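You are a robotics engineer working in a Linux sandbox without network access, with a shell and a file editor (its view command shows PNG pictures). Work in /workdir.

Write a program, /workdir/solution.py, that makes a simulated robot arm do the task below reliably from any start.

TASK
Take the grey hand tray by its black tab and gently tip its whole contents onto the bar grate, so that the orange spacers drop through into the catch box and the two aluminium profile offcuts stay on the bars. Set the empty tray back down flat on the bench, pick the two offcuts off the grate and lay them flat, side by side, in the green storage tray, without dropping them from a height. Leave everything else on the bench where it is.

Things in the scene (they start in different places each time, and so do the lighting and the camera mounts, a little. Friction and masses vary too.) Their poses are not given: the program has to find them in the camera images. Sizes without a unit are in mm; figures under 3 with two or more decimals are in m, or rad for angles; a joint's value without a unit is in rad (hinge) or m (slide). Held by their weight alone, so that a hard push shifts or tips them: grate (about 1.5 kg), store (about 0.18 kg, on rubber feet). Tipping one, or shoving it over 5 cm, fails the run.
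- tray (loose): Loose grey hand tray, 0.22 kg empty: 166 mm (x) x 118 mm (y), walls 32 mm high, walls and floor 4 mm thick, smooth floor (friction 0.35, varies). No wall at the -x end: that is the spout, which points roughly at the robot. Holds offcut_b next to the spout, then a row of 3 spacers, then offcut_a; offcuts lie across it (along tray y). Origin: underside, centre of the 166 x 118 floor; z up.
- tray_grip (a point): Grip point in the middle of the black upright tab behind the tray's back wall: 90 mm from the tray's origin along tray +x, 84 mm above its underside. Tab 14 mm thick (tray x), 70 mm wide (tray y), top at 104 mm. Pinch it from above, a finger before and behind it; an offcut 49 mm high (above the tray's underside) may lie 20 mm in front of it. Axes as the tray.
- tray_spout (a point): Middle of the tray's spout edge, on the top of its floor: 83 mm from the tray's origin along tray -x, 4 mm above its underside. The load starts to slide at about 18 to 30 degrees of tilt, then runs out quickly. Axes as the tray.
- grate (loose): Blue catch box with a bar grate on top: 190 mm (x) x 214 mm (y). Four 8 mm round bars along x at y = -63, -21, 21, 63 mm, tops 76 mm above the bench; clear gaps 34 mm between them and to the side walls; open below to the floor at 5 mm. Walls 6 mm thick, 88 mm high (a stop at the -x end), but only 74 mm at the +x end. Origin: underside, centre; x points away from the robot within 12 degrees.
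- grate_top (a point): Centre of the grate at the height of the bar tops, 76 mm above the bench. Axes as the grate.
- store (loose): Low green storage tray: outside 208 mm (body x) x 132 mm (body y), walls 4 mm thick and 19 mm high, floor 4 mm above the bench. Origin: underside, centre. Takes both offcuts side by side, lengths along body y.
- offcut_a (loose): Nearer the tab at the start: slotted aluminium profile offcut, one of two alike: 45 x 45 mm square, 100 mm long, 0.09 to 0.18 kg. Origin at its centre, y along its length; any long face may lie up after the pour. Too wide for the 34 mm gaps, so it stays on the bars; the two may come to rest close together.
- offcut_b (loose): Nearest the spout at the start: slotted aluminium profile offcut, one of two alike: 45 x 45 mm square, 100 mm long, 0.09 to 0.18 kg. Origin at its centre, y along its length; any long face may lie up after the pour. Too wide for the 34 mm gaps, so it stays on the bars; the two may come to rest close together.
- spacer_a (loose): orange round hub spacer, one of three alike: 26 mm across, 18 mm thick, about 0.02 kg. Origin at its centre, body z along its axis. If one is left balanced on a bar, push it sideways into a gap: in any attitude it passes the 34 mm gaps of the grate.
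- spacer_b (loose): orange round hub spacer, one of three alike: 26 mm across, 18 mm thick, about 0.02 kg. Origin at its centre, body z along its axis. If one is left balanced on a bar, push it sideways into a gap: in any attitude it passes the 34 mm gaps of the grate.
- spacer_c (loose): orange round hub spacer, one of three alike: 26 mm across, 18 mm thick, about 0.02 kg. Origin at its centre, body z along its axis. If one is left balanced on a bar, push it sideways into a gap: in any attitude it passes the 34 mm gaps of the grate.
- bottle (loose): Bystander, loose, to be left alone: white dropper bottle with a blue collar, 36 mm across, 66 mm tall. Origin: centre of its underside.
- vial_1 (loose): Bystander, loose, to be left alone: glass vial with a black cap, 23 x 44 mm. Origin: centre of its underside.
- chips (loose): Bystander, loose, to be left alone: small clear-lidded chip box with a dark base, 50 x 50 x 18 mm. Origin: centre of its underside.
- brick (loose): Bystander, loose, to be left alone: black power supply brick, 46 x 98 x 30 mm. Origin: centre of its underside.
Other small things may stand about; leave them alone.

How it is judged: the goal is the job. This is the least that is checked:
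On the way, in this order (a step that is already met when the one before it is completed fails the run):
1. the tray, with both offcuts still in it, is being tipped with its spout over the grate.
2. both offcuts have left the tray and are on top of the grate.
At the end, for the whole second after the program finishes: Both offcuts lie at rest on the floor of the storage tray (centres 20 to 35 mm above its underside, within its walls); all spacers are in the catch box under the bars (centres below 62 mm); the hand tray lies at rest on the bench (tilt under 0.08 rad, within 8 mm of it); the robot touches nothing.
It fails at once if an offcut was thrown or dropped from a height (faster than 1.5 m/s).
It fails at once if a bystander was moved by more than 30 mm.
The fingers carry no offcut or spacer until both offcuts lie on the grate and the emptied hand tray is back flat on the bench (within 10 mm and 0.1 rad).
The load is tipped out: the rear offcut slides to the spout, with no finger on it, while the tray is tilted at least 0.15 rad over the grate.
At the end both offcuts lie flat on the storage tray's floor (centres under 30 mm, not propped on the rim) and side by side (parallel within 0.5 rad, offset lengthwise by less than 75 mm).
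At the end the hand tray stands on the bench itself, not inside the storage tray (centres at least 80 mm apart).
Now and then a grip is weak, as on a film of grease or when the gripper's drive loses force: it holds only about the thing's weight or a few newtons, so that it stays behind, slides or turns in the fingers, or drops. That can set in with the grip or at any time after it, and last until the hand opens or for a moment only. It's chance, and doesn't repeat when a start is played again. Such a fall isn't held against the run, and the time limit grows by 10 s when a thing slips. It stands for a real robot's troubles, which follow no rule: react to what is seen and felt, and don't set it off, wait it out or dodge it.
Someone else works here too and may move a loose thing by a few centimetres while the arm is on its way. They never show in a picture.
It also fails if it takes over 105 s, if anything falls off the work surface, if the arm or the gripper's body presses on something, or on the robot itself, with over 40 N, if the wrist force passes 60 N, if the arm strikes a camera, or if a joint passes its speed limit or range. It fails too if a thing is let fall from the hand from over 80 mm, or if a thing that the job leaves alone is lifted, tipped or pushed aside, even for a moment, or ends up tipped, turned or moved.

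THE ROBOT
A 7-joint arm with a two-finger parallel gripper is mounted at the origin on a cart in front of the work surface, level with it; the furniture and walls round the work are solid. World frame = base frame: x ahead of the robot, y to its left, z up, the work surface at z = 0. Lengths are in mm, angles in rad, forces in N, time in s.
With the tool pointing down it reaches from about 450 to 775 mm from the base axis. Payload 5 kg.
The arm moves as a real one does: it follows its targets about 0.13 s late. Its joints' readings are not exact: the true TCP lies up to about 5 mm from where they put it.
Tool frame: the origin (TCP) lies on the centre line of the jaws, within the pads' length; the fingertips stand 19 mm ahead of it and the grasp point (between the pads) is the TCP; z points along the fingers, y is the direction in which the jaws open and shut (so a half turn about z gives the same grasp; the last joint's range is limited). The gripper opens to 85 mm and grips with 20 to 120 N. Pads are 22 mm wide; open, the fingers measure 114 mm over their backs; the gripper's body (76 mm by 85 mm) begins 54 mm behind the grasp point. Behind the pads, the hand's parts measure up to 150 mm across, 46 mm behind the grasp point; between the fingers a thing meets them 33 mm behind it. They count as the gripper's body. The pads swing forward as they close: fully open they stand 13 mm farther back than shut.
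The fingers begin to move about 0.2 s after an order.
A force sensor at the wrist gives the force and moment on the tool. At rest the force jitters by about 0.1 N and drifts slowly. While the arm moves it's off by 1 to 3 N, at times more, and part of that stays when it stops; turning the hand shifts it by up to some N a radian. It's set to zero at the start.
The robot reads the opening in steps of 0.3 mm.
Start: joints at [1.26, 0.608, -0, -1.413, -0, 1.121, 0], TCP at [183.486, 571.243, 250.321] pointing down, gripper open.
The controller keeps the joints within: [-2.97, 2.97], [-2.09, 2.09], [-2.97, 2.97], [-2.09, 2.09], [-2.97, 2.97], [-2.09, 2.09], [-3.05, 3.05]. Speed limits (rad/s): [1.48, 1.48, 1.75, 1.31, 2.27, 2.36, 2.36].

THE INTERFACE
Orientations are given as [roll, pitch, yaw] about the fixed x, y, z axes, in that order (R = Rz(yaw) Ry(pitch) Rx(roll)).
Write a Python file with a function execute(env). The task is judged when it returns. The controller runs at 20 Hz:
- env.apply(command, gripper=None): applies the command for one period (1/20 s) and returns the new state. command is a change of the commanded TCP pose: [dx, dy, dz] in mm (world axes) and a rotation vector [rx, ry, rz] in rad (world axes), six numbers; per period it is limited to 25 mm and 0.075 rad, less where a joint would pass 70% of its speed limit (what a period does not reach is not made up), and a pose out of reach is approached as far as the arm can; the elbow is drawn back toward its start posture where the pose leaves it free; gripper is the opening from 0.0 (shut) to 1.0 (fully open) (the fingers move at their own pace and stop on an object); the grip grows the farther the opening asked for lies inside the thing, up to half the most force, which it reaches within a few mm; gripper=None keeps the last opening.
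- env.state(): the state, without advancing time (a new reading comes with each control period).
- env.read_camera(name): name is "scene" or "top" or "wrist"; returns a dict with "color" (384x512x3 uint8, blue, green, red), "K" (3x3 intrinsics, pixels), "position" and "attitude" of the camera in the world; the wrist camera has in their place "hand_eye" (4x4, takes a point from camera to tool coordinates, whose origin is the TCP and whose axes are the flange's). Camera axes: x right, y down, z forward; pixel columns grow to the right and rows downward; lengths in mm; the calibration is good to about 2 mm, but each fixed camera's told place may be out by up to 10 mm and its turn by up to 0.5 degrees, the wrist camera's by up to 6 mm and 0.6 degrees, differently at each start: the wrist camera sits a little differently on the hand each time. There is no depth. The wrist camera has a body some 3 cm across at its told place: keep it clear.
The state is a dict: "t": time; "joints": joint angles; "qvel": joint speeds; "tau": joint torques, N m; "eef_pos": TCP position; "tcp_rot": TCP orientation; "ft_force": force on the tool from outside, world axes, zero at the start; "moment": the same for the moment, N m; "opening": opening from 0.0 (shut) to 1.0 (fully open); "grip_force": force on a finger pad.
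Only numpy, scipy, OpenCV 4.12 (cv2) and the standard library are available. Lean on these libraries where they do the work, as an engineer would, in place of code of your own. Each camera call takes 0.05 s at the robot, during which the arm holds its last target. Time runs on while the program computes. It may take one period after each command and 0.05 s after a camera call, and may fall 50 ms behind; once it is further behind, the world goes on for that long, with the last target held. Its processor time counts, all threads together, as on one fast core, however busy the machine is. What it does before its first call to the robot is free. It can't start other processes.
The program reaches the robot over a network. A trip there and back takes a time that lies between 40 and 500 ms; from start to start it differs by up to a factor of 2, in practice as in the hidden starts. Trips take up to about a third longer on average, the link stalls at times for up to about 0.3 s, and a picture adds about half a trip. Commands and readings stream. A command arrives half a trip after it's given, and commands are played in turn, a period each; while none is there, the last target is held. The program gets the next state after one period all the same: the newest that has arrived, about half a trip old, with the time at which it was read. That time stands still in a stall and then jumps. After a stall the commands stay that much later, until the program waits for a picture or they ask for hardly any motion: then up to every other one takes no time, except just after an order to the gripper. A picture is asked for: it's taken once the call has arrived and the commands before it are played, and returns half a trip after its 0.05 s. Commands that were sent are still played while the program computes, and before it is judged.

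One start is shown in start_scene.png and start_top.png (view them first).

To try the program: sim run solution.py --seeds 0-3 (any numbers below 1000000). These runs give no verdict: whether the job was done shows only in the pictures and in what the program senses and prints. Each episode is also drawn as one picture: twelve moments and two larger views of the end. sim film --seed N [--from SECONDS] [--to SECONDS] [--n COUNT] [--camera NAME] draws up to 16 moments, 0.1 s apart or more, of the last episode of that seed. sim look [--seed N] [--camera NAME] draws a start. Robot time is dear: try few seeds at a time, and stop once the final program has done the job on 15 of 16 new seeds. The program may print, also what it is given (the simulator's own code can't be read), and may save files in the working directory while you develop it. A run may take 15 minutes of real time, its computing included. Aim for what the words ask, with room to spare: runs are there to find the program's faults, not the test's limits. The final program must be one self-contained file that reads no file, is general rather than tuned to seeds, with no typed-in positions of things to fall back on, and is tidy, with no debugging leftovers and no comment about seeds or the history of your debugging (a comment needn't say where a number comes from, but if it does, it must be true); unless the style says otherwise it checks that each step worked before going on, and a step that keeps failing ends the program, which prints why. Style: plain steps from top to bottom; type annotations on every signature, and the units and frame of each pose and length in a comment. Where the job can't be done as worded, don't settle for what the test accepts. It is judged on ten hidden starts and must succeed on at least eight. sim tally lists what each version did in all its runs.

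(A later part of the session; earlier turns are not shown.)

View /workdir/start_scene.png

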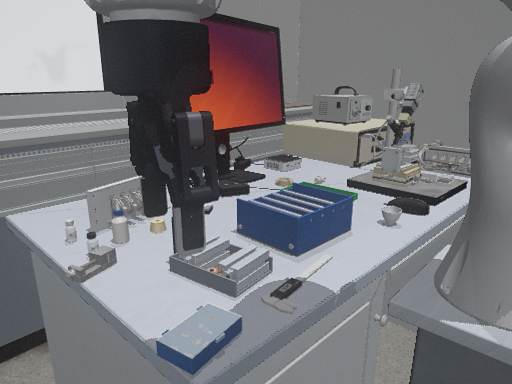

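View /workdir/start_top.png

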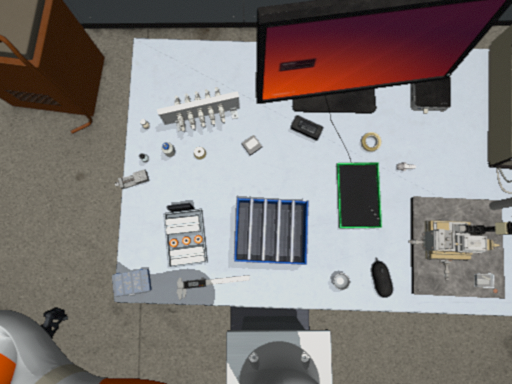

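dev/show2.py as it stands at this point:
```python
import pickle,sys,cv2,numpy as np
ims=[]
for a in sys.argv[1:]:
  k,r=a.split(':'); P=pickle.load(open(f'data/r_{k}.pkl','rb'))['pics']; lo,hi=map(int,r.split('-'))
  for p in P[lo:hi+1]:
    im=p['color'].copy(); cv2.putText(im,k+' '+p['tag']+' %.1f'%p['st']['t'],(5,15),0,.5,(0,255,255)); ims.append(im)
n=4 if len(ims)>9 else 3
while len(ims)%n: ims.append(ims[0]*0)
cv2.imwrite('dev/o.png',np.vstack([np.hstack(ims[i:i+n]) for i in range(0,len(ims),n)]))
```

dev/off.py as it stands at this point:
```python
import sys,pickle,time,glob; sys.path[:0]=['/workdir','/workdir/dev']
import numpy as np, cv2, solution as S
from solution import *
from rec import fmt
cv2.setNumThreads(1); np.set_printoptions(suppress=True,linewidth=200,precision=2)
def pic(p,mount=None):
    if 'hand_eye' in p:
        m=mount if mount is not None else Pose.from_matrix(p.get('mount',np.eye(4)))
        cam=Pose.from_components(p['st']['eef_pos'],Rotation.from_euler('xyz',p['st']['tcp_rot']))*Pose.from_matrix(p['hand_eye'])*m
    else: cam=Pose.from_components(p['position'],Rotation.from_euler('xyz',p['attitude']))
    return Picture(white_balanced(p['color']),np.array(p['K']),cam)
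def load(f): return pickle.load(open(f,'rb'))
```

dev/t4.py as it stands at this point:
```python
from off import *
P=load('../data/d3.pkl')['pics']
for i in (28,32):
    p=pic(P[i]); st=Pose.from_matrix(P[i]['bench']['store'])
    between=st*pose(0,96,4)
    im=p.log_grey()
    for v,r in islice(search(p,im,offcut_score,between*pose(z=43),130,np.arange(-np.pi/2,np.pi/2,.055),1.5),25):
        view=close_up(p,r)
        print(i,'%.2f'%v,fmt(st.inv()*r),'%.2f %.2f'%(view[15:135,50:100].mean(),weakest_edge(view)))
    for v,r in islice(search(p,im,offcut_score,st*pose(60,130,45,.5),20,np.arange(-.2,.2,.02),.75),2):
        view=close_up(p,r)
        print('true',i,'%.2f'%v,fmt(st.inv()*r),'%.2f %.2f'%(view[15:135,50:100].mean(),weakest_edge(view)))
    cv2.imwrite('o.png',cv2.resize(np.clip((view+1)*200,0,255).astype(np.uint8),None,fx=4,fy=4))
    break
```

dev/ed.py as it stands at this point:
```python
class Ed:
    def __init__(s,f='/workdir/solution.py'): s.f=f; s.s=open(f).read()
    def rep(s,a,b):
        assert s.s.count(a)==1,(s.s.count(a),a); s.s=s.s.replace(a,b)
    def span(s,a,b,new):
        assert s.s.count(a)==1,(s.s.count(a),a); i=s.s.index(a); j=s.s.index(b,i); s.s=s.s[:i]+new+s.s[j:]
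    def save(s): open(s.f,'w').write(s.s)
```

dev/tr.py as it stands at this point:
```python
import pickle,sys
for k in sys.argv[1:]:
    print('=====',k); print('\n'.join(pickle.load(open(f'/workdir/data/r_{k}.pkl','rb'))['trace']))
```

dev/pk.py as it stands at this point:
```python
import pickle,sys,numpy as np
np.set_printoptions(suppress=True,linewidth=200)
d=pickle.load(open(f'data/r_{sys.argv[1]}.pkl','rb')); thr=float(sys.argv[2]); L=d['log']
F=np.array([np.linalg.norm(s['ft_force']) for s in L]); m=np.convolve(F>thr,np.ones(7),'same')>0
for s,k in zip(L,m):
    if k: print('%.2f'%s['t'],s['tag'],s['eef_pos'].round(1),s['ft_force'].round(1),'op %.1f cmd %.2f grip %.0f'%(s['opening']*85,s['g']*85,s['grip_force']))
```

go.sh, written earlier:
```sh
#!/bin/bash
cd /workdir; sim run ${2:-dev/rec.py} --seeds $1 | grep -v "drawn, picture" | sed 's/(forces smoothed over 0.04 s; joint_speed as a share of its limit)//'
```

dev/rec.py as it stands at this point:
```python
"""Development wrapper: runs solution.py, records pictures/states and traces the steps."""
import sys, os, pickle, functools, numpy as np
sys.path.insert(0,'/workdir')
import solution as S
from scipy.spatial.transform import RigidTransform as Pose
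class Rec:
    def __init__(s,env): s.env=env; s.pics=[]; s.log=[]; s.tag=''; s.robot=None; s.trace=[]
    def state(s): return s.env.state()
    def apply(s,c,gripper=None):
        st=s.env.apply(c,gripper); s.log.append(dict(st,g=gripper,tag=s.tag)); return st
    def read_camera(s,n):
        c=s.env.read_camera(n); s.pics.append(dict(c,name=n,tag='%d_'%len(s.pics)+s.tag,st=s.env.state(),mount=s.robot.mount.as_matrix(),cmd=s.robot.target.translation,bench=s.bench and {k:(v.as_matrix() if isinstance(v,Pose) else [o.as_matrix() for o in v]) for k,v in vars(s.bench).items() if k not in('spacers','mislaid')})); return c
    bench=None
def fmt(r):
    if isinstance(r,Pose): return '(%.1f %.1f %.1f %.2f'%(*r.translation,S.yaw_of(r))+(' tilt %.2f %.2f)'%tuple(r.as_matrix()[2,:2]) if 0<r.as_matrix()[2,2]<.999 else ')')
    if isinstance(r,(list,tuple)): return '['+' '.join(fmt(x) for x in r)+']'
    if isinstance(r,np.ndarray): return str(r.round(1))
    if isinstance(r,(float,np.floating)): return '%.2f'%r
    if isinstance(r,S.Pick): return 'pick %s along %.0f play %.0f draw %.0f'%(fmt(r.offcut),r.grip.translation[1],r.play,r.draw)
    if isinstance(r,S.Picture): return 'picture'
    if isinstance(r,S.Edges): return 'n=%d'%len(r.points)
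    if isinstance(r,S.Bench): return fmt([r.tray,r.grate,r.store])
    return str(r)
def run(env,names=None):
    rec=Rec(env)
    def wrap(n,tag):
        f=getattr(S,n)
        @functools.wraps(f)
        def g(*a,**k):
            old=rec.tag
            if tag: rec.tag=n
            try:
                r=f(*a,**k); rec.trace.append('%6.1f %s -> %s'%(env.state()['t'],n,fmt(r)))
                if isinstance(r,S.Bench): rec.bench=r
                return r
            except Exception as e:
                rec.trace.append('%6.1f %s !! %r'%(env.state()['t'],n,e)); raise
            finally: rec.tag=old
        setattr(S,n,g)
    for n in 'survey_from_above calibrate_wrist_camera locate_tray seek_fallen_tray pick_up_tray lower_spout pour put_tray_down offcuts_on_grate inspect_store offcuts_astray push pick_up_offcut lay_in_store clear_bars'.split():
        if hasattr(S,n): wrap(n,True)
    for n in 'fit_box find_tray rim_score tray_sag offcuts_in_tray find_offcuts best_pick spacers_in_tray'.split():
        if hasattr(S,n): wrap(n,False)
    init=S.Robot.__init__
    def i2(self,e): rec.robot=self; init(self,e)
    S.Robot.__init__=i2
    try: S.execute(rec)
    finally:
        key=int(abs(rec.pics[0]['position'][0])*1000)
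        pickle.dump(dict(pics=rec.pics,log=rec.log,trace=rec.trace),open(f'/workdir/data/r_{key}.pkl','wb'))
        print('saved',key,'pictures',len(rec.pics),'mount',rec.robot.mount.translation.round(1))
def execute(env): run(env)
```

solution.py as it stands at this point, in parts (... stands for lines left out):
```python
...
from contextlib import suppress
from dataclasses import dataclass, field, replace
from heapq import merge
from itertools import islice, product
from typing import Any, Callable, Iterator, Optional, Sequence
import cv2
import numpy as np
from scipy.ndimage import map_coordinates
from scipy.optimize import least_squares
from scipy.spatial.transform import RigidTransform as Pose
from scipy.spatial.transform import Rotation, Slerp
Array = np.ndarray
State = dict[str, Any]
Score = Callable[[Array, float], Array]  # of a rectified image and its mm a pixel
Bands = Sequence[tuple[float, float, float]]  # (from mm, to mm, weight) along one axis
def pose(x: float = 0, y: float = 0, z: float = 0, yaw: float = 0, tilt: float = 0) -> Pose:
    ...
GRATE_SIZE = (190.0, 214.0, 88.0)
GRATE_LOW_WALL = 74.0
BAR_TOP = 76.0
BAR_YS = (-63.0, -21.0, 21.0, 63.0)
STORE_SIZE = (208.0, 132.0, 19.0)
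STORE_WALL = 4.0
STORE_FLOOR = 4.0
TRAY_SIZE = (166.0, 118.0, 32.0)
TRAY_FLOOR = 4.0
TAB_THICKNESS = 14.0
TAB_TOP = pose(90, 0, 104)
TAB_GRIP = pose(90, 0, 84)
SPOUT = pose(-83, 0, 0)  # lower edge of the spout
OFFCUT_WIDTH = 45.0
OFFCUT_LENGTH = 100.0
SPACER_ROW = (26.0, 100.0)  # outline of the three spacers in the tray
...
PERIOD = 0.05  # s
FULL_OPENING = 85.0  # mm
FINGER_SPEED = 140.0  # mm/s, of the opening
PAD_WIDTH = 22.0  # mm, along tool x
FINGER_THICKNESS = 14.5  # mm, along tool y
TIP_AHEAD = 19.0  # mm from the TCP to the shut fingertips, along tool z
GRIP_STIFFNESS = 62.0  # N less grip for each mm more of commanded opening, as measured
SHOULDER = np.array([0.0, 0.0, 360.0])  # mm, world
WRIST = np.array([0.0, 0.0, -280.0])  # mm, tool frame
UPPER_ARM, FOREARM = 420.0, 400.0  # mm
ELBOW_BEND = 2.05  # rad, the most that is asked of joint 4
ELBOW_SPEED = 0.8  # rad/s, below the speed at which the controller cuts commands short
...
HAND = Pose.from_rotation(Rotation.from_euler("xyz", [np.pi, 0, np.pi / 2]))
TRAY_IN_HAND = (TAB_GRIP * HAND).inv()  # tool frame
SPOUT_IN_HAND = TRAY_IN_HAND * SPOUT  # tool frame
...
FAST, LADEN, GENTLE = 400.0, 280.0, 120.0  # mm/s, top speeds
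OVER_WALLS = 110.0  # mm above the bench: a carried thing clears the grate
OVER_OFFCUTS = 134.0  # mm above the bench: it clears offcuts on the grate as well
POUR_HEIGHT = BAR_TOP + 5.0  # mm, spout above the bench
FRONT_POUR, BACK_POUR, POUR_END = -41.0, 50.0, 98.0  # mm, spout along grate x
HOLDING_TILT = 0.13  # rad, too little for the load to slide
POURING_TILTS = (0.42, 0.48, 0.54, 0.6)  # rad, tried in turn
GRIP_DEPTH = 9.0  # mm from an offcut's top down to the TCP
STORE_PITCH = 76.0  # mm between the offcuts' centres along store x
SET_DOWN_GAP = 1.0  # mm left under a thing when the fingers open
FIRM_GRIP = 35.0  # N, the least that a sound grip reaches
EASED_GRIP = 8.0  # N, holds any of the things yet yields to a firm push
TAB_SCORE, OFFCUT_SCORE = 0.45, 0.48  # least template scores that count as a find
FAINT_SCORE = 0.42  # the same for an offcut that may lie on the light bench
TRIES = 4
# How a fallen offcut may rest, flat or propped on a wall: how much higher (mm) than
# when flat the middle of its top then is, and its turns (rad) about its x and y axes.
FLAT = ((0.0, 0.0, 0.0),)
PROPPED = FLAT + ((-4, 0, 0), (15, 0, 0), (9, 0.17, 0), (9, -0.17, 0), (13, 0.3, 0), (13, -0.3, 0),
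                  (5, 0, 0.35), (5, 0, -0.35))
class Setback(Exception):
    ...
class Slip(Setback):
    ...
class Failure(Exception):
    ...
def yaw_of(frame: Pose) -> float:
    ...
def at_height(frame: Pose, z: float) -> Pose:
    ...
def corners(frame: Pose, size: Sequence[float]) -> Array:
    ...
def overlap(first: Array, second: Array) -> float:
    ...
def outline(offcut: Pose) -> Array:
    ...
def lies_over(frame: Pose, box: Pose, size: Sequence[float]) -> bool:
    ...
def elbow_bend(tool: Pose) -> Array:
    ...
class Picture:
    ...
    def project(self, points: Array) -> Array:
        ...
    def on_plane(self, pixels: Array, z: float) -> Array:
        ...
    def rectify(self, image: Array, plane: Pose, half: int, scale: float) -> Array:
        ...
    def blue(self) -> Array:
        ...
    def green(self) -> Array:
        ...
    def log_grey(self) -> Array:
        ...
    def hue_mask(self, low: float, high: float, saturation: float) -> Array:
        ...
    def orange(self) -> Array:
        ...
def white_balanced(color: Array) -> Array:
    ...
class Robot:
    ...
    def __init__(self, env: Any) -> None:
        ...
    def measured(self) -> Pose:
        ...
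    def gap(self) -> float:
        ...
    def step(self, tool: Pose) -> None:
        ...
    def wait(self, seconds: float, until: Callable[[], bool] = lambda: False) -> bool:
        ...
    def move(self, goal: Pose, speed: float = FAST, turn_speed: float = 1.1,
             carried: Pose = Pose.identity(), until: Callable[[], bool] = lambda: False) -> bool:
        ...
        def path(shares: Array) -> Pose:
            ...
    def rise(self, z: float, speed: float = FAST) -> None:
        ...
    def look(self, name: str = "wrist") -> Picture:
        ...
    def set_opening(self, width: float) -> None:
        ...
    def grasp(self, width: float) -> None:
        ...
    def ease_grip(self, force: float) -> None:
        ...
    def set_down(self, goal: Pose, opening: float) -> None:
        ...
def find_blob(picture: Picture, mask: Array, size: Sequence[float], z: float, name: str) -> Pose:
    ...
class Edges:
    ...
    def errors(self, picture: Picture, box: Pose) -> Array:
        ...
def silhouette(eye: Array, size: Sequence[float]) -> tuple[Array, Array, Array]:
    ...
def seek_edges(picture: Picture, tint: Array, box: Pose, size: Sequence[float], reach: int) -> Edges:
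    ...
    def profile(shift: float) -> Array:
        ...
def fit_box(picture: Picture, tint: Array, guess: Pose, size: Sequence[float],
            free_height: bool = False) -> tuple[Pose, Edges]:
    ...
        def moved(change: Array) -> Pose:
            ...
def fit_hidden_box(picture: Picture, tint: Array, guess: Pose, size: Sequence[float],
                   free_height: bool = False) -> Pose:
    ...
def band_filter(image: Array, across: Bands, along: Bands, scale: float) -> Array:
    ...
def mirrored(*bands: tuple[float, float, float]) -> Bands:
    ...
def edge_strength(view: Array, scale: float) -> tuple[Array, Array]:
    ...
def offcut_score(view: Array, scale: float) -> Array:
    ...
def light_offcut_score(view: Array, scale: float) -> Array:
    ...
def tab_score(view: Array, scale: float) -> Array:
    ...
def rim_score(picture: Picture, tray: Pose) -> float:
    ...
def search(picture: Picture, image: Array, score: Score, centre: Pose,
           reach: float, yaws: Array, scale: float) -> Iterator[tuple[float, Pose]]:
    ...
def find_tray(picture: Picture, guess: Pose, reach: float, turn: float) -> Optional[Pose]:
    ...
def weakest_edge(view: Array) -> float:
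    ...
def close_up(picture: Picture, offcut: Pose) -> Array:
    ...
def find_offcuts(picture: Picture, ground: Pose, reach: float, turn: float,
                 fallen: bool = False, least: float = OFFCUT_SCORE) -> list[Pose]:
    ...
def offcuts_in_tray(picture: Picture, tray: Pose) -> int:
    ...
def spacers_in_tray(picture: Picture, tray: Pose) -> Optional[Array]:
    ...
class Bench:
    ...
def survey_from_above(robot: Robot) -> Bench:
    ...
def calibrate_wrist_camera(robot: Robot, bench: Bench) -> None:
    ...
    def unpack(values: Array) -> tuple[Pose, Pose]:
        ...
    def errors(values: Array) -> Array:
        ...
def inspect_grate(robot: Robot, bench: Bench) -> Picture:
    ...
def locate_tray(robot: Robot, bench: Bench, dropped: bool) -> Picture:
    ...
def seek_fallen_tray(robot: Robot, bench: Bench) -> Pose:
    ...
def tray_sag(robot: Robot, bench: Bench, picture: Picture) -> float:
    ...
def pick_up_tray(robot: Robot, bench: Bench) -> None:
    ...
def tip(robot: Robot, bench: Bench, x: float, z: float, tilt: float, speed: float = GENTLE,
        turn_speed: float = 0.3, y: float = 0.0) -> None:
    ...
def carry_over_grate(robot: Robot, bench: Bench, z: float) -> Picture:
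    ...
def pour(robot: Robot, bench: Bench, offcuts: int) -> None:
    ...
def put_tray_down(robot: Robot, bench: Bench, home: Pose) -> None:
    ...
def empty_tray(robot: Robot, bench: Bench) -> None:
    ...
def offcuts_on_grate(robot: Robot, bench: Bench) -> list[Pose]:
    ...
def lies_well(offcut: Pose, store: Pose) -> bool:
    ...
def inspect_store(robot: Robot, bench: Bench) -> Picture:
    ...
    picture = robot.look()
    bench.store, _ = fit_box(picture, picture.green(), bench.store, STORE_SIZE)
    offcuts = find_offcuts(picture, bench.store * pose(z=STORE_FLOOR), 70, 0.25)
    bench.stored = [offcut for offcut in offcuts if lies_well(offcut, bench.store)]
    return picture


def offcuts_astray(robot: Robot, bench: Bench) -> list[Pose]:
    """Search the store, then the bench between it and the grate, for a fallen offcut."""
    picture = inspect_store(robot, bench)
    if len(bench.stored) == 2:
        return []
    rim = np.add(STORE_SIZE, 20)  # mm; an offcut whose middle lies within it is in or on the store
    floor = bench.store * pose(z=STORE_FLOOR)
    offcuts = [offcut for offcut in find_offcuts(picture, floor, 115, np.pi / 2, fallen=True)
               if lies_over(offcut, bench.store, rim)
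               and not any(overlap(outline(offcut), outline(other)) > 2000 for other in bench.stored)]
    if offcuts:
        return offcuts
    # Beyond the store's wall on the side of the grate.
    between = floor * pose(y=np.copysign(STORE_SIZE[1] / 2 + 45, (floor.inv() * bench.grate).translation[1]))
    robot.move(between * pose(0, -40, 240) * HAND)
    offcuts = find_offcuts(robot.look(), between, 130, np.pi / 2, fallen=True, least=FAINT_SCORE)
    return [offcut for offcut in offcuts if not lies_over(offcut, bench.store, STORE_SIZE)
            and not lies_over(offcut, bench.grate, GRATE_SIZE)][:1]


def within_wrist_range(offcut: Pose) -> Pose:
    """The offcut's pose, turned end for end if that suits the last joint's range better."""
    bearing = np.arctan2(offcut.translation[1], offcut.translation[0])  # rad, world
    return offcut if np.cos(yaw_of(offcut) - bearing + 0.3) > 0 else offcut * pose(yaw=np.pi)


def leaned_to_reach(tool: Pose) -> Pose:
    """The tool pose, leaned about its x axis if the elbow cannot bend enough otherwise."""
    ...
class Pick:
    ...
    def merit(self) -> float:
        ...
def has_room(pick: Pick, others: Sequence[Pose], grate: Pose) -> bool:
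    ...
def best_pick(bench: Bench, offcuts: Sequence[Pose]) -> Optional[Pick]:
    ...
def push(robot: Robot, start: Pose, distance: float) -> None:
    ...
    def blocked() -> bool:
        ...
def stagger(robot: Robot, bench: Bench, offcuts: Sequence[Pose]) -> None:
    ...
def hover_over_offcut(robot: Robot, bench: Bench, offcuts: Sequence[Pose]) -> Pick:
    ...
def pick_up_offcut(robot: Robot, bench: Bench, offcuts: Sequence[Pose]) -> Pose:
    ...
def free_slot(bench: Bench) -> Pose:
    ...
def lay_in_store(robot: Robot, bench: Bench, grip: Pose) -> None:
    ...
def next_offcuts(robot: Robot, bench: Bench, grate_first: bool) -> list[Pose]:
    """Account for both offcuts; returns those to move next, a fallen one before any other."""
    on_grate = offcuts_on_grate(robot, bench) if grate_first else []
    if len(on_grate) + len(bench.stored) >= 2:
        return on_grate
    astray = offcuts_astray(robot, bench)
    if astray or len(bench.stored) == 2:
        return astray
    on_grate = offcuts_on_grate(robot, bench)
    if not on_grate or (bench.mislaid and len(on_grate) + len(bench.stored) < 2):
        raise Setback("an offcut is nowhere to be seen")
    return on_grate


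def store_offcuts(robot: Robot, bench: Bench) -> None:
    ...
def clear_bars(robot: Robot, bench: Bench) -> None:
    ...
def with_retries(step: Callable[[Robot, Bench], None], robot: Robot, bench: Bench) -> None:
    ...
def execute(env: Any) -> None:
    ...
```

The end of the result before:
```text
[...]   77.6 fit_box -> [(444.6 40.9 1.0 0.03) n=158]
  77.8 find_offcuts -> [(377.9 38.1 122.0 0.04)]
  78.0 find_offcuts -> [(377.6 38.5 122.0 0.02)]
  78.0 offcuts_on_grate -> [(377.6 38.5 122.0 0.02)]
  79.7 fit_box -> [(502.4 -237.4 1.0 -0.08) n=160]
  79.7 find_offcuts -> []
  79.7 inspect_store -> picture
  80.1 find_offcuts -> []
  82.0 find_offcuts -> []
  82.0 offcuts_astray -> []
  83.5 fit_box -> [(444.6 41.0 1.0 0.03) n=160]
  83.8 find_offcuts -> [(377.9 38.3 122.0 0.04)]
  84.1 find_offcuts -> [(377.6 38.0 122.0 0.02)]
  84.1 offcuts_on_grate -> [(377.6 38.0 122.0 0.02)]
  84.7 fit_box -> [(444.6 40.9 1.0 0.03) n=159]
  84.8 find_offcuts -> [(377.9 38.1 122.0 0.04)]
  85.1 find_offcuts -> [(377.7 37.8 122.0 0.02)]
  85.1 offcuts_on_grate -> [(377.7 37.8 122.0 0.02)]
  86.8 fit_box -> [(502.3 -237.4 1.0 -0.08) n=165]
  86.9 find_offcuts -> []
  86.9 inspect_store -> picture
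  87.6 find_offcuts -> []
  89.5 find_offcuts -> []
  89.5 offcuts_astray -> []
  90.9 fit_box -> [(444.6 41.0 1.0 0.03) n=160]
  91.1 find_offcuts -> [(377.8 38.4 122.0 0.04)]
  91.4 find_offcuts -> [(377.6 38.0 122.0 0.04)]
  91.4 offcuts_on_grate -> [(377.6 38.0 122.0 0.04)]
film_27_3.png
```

```bash
cd /workdir && cp data/r_404712.pkl data/d4.pkl; python3 dev/show2.py 404712:13-18
```

View /workdir/dev/o.png

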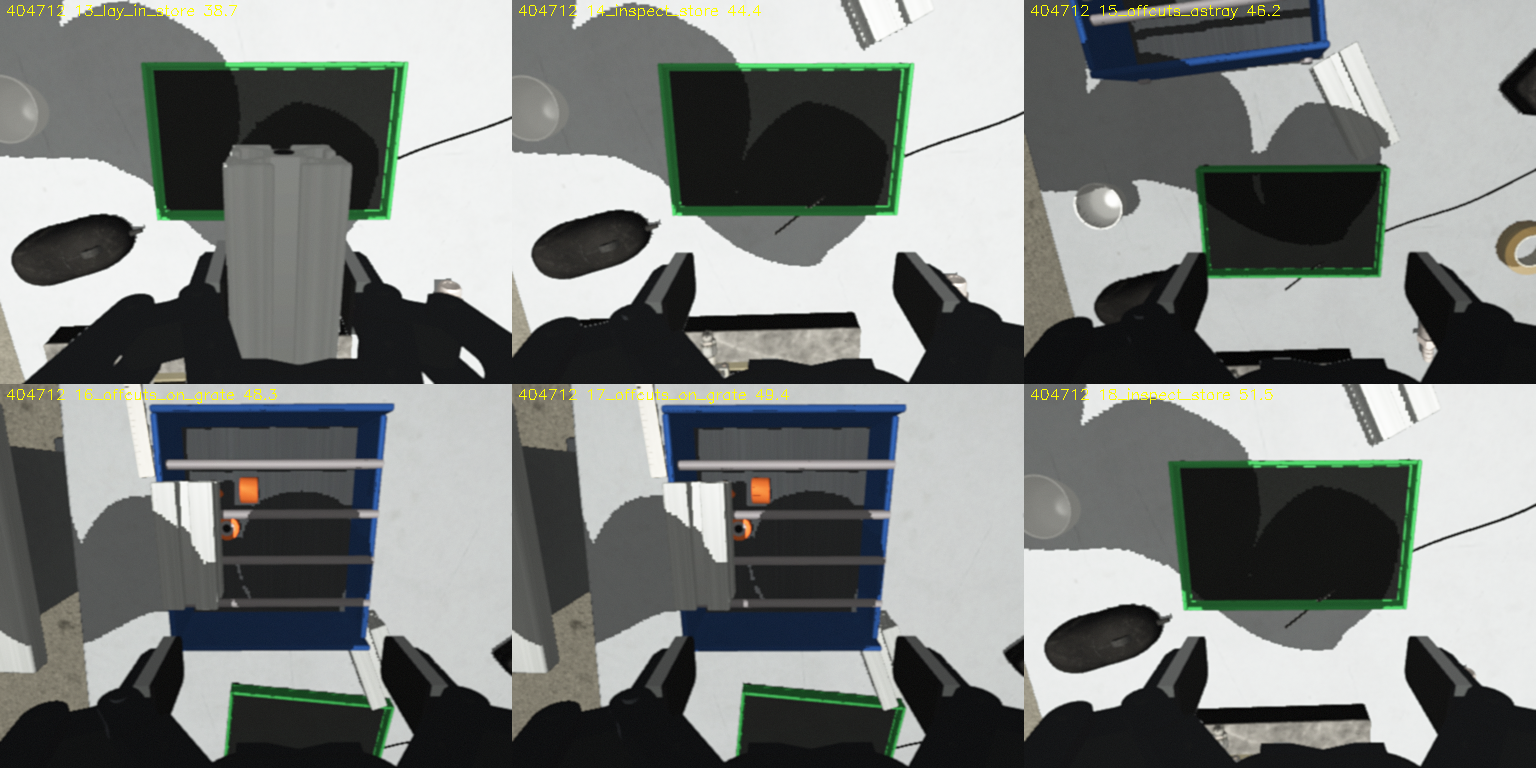

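```bash
cd /workdir/dev && cat > t4.py <<'E'
from off import *
P=load('../data/d4.pkl')['pics']
for i,q in enumerate(P):
    if 'astray' not in q['tag']: continue
    p=pic(q); st=Pose.from_matrix(q['bench']['store'])
    im=p.log_grey()
    print([('%.2f'%v,fmt(st.inv()*r),'%.2f'%weakest_edge(close_up(p,r))) for v,r in islice(search(p,im,offcut_score,st*pose(0,111,47),130,np.arange(-np.pi/2,np.pi/2,.055),1.5),6)])
    for v,r in islice(search(p,im,offcut_score,st*pose(60,130,45,.5),20,np.arange(-.2,.2,.02),.75),1):
        view=close_up(p,r)
        print('true',i,'%.2f'%v,fmt(st.inv()*r),'%.2f %.2f'%(view[15:135,50:100].mean(),weakest_edge(view)))
print(P[5]['hand_eye'],P[5]['K'])
E
python3 t4.py
```

```text
[('0.40', '(59.7 132.5 47.0 0.46)', '0.43'), ('0.39', '(34.4 98.8 47.0 1.56)', '0.26'), ('0.38', '(-19.7 118.0 47.0 0.02)', '0.09'), ('0.38', '(59.9 133.1 47.0 0.52)', '0.39'), ('0.38', '(34.5 99.0 47.0 -1.57)', '0.27'), ('0.37', '(-20.2 118.4 47.0 0.08)', '0.11')]
true 15 0.42 (59.9 133.4 45.0 0.50) -0.19 0.46
[('0.40', '(59.7 132.5 47.0 0.46)', '0.42'), ('0.38', '(34.4 98.8 47.0 1.56)', '0.26'), ('0.38', '(33.0 99.0 47.0 -1.57)', '0.28'), ('0.38', '(-138.6 5.5 47.0 -0.09)', '0.22'), ('0.38', '(-19.7 118.0 47.0 0.02)', '0.09'), ('0.37', '(-21.6 118.3 47.0 0.08)', '0.16')]
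true 19 0.42 (59.9 133.4 45.0 0.50) -0.20 0.45
[('0.40', '(59.7 132.5 47.0 0.46)', '0.41'), ('0.39', '(34.4 98.8 47.0 1.56)', '0.27'), ('0.38', '(-139.3 5.0 47.0 -0.14)', '0.20'), ('0.38', '(33.0 99.0 47.0 -1.57)', '0.28'), ('0.38', '(-19.7 118.0 47.0 0.02)', '0.09'), ('0.38', '(-138.6 5.5 47.0 -0.09)', '0.22')]
true 23 0.42 (59.9 133.4 45.0 0.50) -0.20 0.45
[('0.40', '(59.7 132.5 47.0 0.46)', '0.40'), ('0.38', '(-139.3 5.0 47.0 -0.14)', '0.20'), ('0.38', '(34.4 98.8 47.0 1.56)', '0.25'), ('0.38', '(59.9 133.1 47.0 0.52)', '0.38'), ('0.38', '(-138.6 5.5 47.0 -0.09)', '0.22'), ('0.38', '(34.5 97.5 47.0 -1.57)', '0.24')]
true 27 0.42 (59.9 133.4 45.0 0.50) -0.19 0.43
[('0.40', '(59.7 132.5 47.0 0.46)', '0.42'), ('0.39', '(33.0 99.0 47.0 -1.57)', '0.27'), ('0.38', '(32.9 98.8 47.0 1.56)', '0.26'), ('0.38', '(-139.3 5.0 47.0 -0.14)', '0.18'), ('0.38', '(59.9 133.1 47.0 0.52)', '0.37'), ('0.38', '(-21.6 118.3 47.0 0.08)', '0.17')]
true 31 0.42 (59.9 133.4 45.0 0.50) -0.19 0.47
[('0.39', '(59.7 132.5 47.0 0.46)', '0.39'), ('0.38', '(59.9 133.1 47.0 0.52)', '0.37'), ('0.38', '(-138.6 5.5 47.0 -0.09)', '0.25'), ('0.38', '(-139.3 5.0 47.0 -0.14)', '0.20'), ('0.37', '(34.4 98.8 47.0 1.56)', '0.23'), ('0.37', '(-19.7 118.0 47.0 0.02)', '0.10')]
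true 35 0.42 (59.9 133.4 45.0 0.50) -0.19 0.43
[('0.41', '(59.7 132.5 47.0 0.46)', '0.44'), ('0.40', '(34.4 98.8 47.0 1.56)', '0.26'), ('0.39', '(34.5 99.0 47.0 -1.57)', '0.26'), ('0.38', '(-138.6 5.5 47.0 -0.09)', '0.22'), ('0.38', '(59.9 133.1 47.0 0.52)', '0.38'), ('0.38', '(-139.3 5.0 47.0 -0.14)', '0.21')]
true 39 0.42 (59.9 133.4 45.0 0.50) -0.20 0.44
[[   0.     -0.96   -0.29   73.16]
 [   1.      0.     -0.     -8.81]
 [   0.     -0.29    0.96 -123.94]
 [   0.      0.      0.      1.  ]] [[332.28   0.   262.18]
 [  0.   332.28 191.47]
 [  0.     0.     1.  ]]
```

```bash
cd /workdir/dev && cat > e.py <<'E'
from ed import Ed
e=Ed()
e.rep("FAINT_SCORE = 0.42","FAINT_SCORE = 0.39")
e.span("def offcuts_astray(","def within_wrist_range",'''def offcuts_astray(robot: Robot, bench: Bench) -> list[Pose]:
    """The offcuts that lie askew in the store or propped on its rim."""
    picture = inspect_store(robot, bench)
    if len(bench.stored) == 2:
        return []
    offcuts = find_offcuts(picture, bench.store * pose(z=STORE_FLOOR), 115, np.pi / 2, fallen=True)
    return [offcut for offcut in offcuts if lies_over(offcut, bench.store, np.add(STORE_SIZE, 20))
            and not any(overlap(outline(offcut), outline(other)) > 2000 for other in bench.stored)]


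def offcut_on_bench(robot: Robot, bench: Bench) -> Pose:
    """Search the bench between the grate and the store for a fallen offcut."""
    side = np.sign((bench.store.inv() * bench.grate).translation[1])
    between = bench.store * pose(0, side * (STORE_SIZE[1] / 2 + 45), STORE_FLOOR)
    for x, y in ((0, -70), (70, -40), (-40, -40)):  # mm; the hand's shadow moves with each view
        robot.move(between * pose(x, y, 250) * HAND)
        for offcut in find_offcuts(robot.look(), between, 130, np.pi / 2, True, FAINT_SCORE):
            if not (lies_over(offcut, bench.store, STORE_SIZE) or lies_over(offcut, bench.grate, GRATE_SIZE)):
                return offcut
    raise Failure("an offcut is not to be seen on the grate, in the store or between them")


''')
e.rep("""    if not on_grate or (bench.mislaid and len(on_grate) + len(bench.stored) < 2):
        raise Setback("an offcut is nowhere to be seen")
    return on_grate
""","""    if on_grate and (not bench.mislaid or len(on_grate) + len(bench.stored) >= 2):
        return on_grate
    bench.mislaid = True
    return [offcut_on_bench(robot, bench)]
""")
e.save()
E
python3 e.py; sed -i 's/offcuts_astray push/offcuts_astray offcut_on_bench push/' rec.py; cd ..; dev/go.sh 3 dev/sc4.py; python3 dev/tr.py 404712 | sed -n '/drill/,$p'; python3 dev/pk.py 404712 12; ls -t pics | head -1
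```

```text
seed 3: stopped at 105.01 s: out of time (105.01 s, 15.22 s of it while the program computed)
  peaks : {'wrist_N': 10.89, 'joint_speed': 0.46}; upsets: ['grate was moved 25 mm at 2.3 s']
  printed:
    Storing the offcuts: drill.
    Storing the offcuts: the offcut is not where it was.
    Storing the offcuts: the offcut is not where it was.
    Storing the offcuts: the offcut is not where it was.
    Storing the offcuts: the offcut is not where it was.
    Storing the offcuts: the offcut is not where it was.
    Storing the offcuts: the offcut is not where it was.
    saved 404712 pictures 41 mount [ 1.4 -1.6 -0.5]
1 run
  43.0 lay_in_store !! Slip('drill')
  44.6 fit_box -> [(502.3 -237.3 1.0 -0.08) n=164]
  44.6 find_offcuts -> []
  44.6 inspect_store -> picture
  45.3 find_offcuts -> []
  45.3 offcuts_astray -> []
  46.9 fit_box -> [(444.7 41.1 1.0 0.03) n=160]
  47.1 find_offcuts -> [(378.0 37.6 122.0 0.04)]
  47.4 find_offcuts -> [(377.6 38.0 122.0 0.03)]
  47.4 offcuts_on_grate -> [(377.6 38.0 122.0 0.03)]
  49.7 find_offcuts -> [(577.2 -111.0 46.0 0.35)]
  49.7 offcut_on_bench -> (577.2 -111.0 46.0 0.35)
  49.7 best_pick -> pick (577.2 -111.0 46.0 0.35) along 0 play 18 draw 0
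  51.9 find_offcuts -> []
  51.9 pick_up_offcut !! Setback('the offcut is not where it was')
  53.8 fit_box -> [(502.1 -237.4 1.0 -0.08) n=166]
  53.9 find_offcuts -> []
  53.9 inspect_store -> picture
  54.4 find_offcuts -> []
  54.4 offcuts_astray -> []
  56.0 fit_box -> [(444.6 41.1 1.0 0.03) n=160]
  56.2 find_offcuts -> [(377.8 38.3 122.0 0.04)]
  56.5 find_offcuts -> [(377.5 37.9 122.0 0.03)]
  56.5 offcuts_on_grate -> [(377.5 37.9 122.0 0.03)]
  58.5 find_offcuts -> [(577.0 -111.0 46.0 0.33)]
  58.5 offcut_on_bench -> (577.0 -111.0 46.0 0.33)
  58.5 best_pick -> pick (577.0 -111.0 46.0 0.33) along 0 play 18 draw 0
  60.8 find_offcuts -> []
  60.8 pick_up_offcut !! Setback('the offcut is not where it was')
  62.7 fit_box -> [(502.2 -237.3 1.0 -0.08) n=160]
  62.7 find_offcuts -> []
  62.7 inspect_store -> picture
  63.3 find_offcuts -> []
  63.3 offcuts_astray -> []
  65.0 fit_box -> [(444.6 41.1 1.0 0.03) n=160]
  65.2 find_offcuts -> [(377.9 38.3 122.0 0.04)]
  65.5 find_offcuts -> [(377.6 37.9 122.0 0.03)]
  65.5 offcuts_on_grate -> [(377.6 37.9 122.0 0.03)]
  67.5 find_offcuts -> [(577.2 -111.1 46.0 0.34)]
  67.5 offcut_on_bench -> (577.2 -111.1 46.0 0.34)
  67.5 best_pick -> pick (577.2 -111.1 46.0 0.34) along 0 play 18 draw 0
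  69.8 find_offcuts -> []
  69.8 pick_up_offcut !! Setback('the offcut is not where it was')
  71.7 fit_box -> [(502.1 -237.4 1.0 -0.08) n=166]
  71.7 find_offcuts -> []
  71.7 inspect_store -> picture
  72.5 find_offcuts -> []
  72.5 offcuts_astray -> []
  74.1 fit_box -> [(444.6 41.0 1.0 0.03) n=160]
  74.2 find_offcuts -> [(377.9 38.3 122.0 0.04)]
  74.5 find_offcuts -> [(377.6 37.9 122.0 0.03)]
  74.5 offcuts_on_grate -> [(377.6 37.9 122.0 0.03)]
  76.5 find_offcuts -> [(577.0 -111.1 46.0 0.35)]
  76.5 offcut_on_bench -> (577.0 -111.1 46.0 0.35)
  76.5 best_pick -> pick (577.0 -111.1 46.0 0.35) along 0 play 18 draw 0
  78.8 find_offcuts -> []
  78.8 pick_up_offcut !! Setback('the offcut is not where it was')
  80.6 fit_box -> [(502.2 -237.4 1.0 -0.08) n=161]
  80.7 find_offcuts -> []
  80.7 inspect_store -> picture
  81.2 find_offcuts -> []
  81.2 offcuts_astray -> []
  82.8 fit_box -> [(444.6 41.1 1.0 0.03) n=160]
  83.0 find_offcuts -> [(377.9 38.4 122.0 0.04)]
  83.2 find_offcuts -> [(377.6 38.0 122.0 0.03)]
  83.2 offcuts_on_grate -> [(377.6 38.0 122.0 0.03)]
  85.4 find_offcuts -> [(577.2 -111.1 46.0 0.34)]
  85.4 offcut_on_bench -> (577.2 -111.1 46.0 0.34)
  85.4 best_pick -> pick (577.2 -111.1 46.0 0.34) along 0 play 18 draw 0
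  87.7 find_offcuts -> []
  87.7 pick_up_offcut !! Setback('the offcut is not where it was')
  89.6 fit_box -> [(502.2 -237.4 1.0 -0.08) n=163]
  89.7 find_offcuts -> []
  89.7 inspect_store -> picture
  90.5 find_offcuts -> []
  90.5 offcuts_astray -> []
  92.3 fit_box -> [(444.6 41.0 1.0 0.03) n=160]
  92.5 find_offcuts -> [(377.9 38.3 122.0 0.04)]
  92.7 find_offcuts -> [(377.6 37.9 122.0 0.03)]
  92.7 offcuts_on_grate -> [(377.6 37.9 122.0 0.03)]
  94.9 find_offcuts -> [(577.1 -111.1 46.0 0.35)]
  94.9 offcut_on_bench -> (577.1 -111.1 46.0 0.35)
  94.9 best_pick -> pick (577.1 -111.1 46.0 0.35) along 0 play 18 draw 0
  97.1 find_offcuts -> []
  97.1 pick_up_offcut !! Setback('the offcut is not where it was')
  99.0 fit_box -> [(502.2 -237.3 1.0 -0.09) n=162]
  99.0 find_offcuts -> []
  99.0 inspect_store -> picture
  99.6 find_offcuts -> []
  99.6 offcuts_astray -> []
 101.2 fit_box -> [(444.6 41.1 1.0 0.03) n=160]
 101.5 find_offcuts -> [(377.9 37.6 122.0 0.04)]
 101.8 find_offcuts -> [(377.5 38.0 122.0 0.03)]
 101.8 offcuts_on_grate -> [(377.5 38.0 122.0 0.03)]
 104.3 find_offcuts -> [(577.3 -111.1 46.0 0.34)]
 104.3 offcut_on_bench -> (577.3 -111.1 46.0 0.34)
 104.3 best_pick -> pick (577.3 -111.1 46.0 0.34) along 0 play 18 draw 0
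film_28_3.png
```

```bash
cd /workdir && cp data/r_404712.pkl data/d5.pkl; python3 dev/show2.py 404712:15-17; cd dev; cat > t4.py <<'E'
from off import *
P=load('../data/d5.pkl')['pics']
for i,q in enumerate(P):
    if i<15 or not('pick_up' in q['tag'] or 'bench' in q['tag']): continue
    p=pic(q)
    im=p.log_grey()
    for v,r in islice(search(p,im,offcut_score,pose(577,-111,46,.35),20,np.arange(-.2,.2,.02),.75),1):
        view=close_up(p,r)
        print('true',q['tag'],'%.2f'%v,fmt(r),'%.2f %.2f'%(view[15:135,50:100].mean(),weakest_edge(view)))
E
python3 t4.py
```

View /workdir/dev/o.png

```text
true 16_offcut_on_bench 0.54 (577.0 -111.0 46.0 0.33) 0.06 0.43
true 17_pick_up_offcut 0.34 (577.5 -110.0 46.0 0.33) -0.55 0.38
true 20_offcut_on_bench 0.55 (577.0 -111.0 46.0 0.33) 0.06 0.43
true 21_pick_up_offcut 0.35 (577.7 -110.8 46.0 0.33) -0.56 0.38
true 24_offcut_on_bench 0.55 (577.0 -111.0 46.0 0.33) 0.06 0.42
true 25_pick_up_offcut 0.34 (577.5 -110.0 46.0 0.33) -0.55 0.38
true 28_offcut_on_bench 0.54 (577.0 -111.0 46.0 0.33) 0.06 0.43
true 29_pick_up_offcut 0.34 (577.7 -110.8 46.0 0.33) -0.55 0.38
true 32_offcut_on_bench 0.55 (577.0 -111.0 46.0 0.33) 0.06 0.43
true 33_pick_up_offcut 0.33 (577.7 -110.8 46.0 0.33) -0.55 0.37
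true 36_offcut_on_bench 0.55 (577.0 -111.0 46.0 0.33) 0.06 0.43
true 37_pick_up_offcut 0.34 (577.5 -110.0 46.0 0.33) -0.55 0.37
true 40_offcut_on_bench 0.54 (577.0 -111.0 46.0 0.33) 0.06 0.43
```

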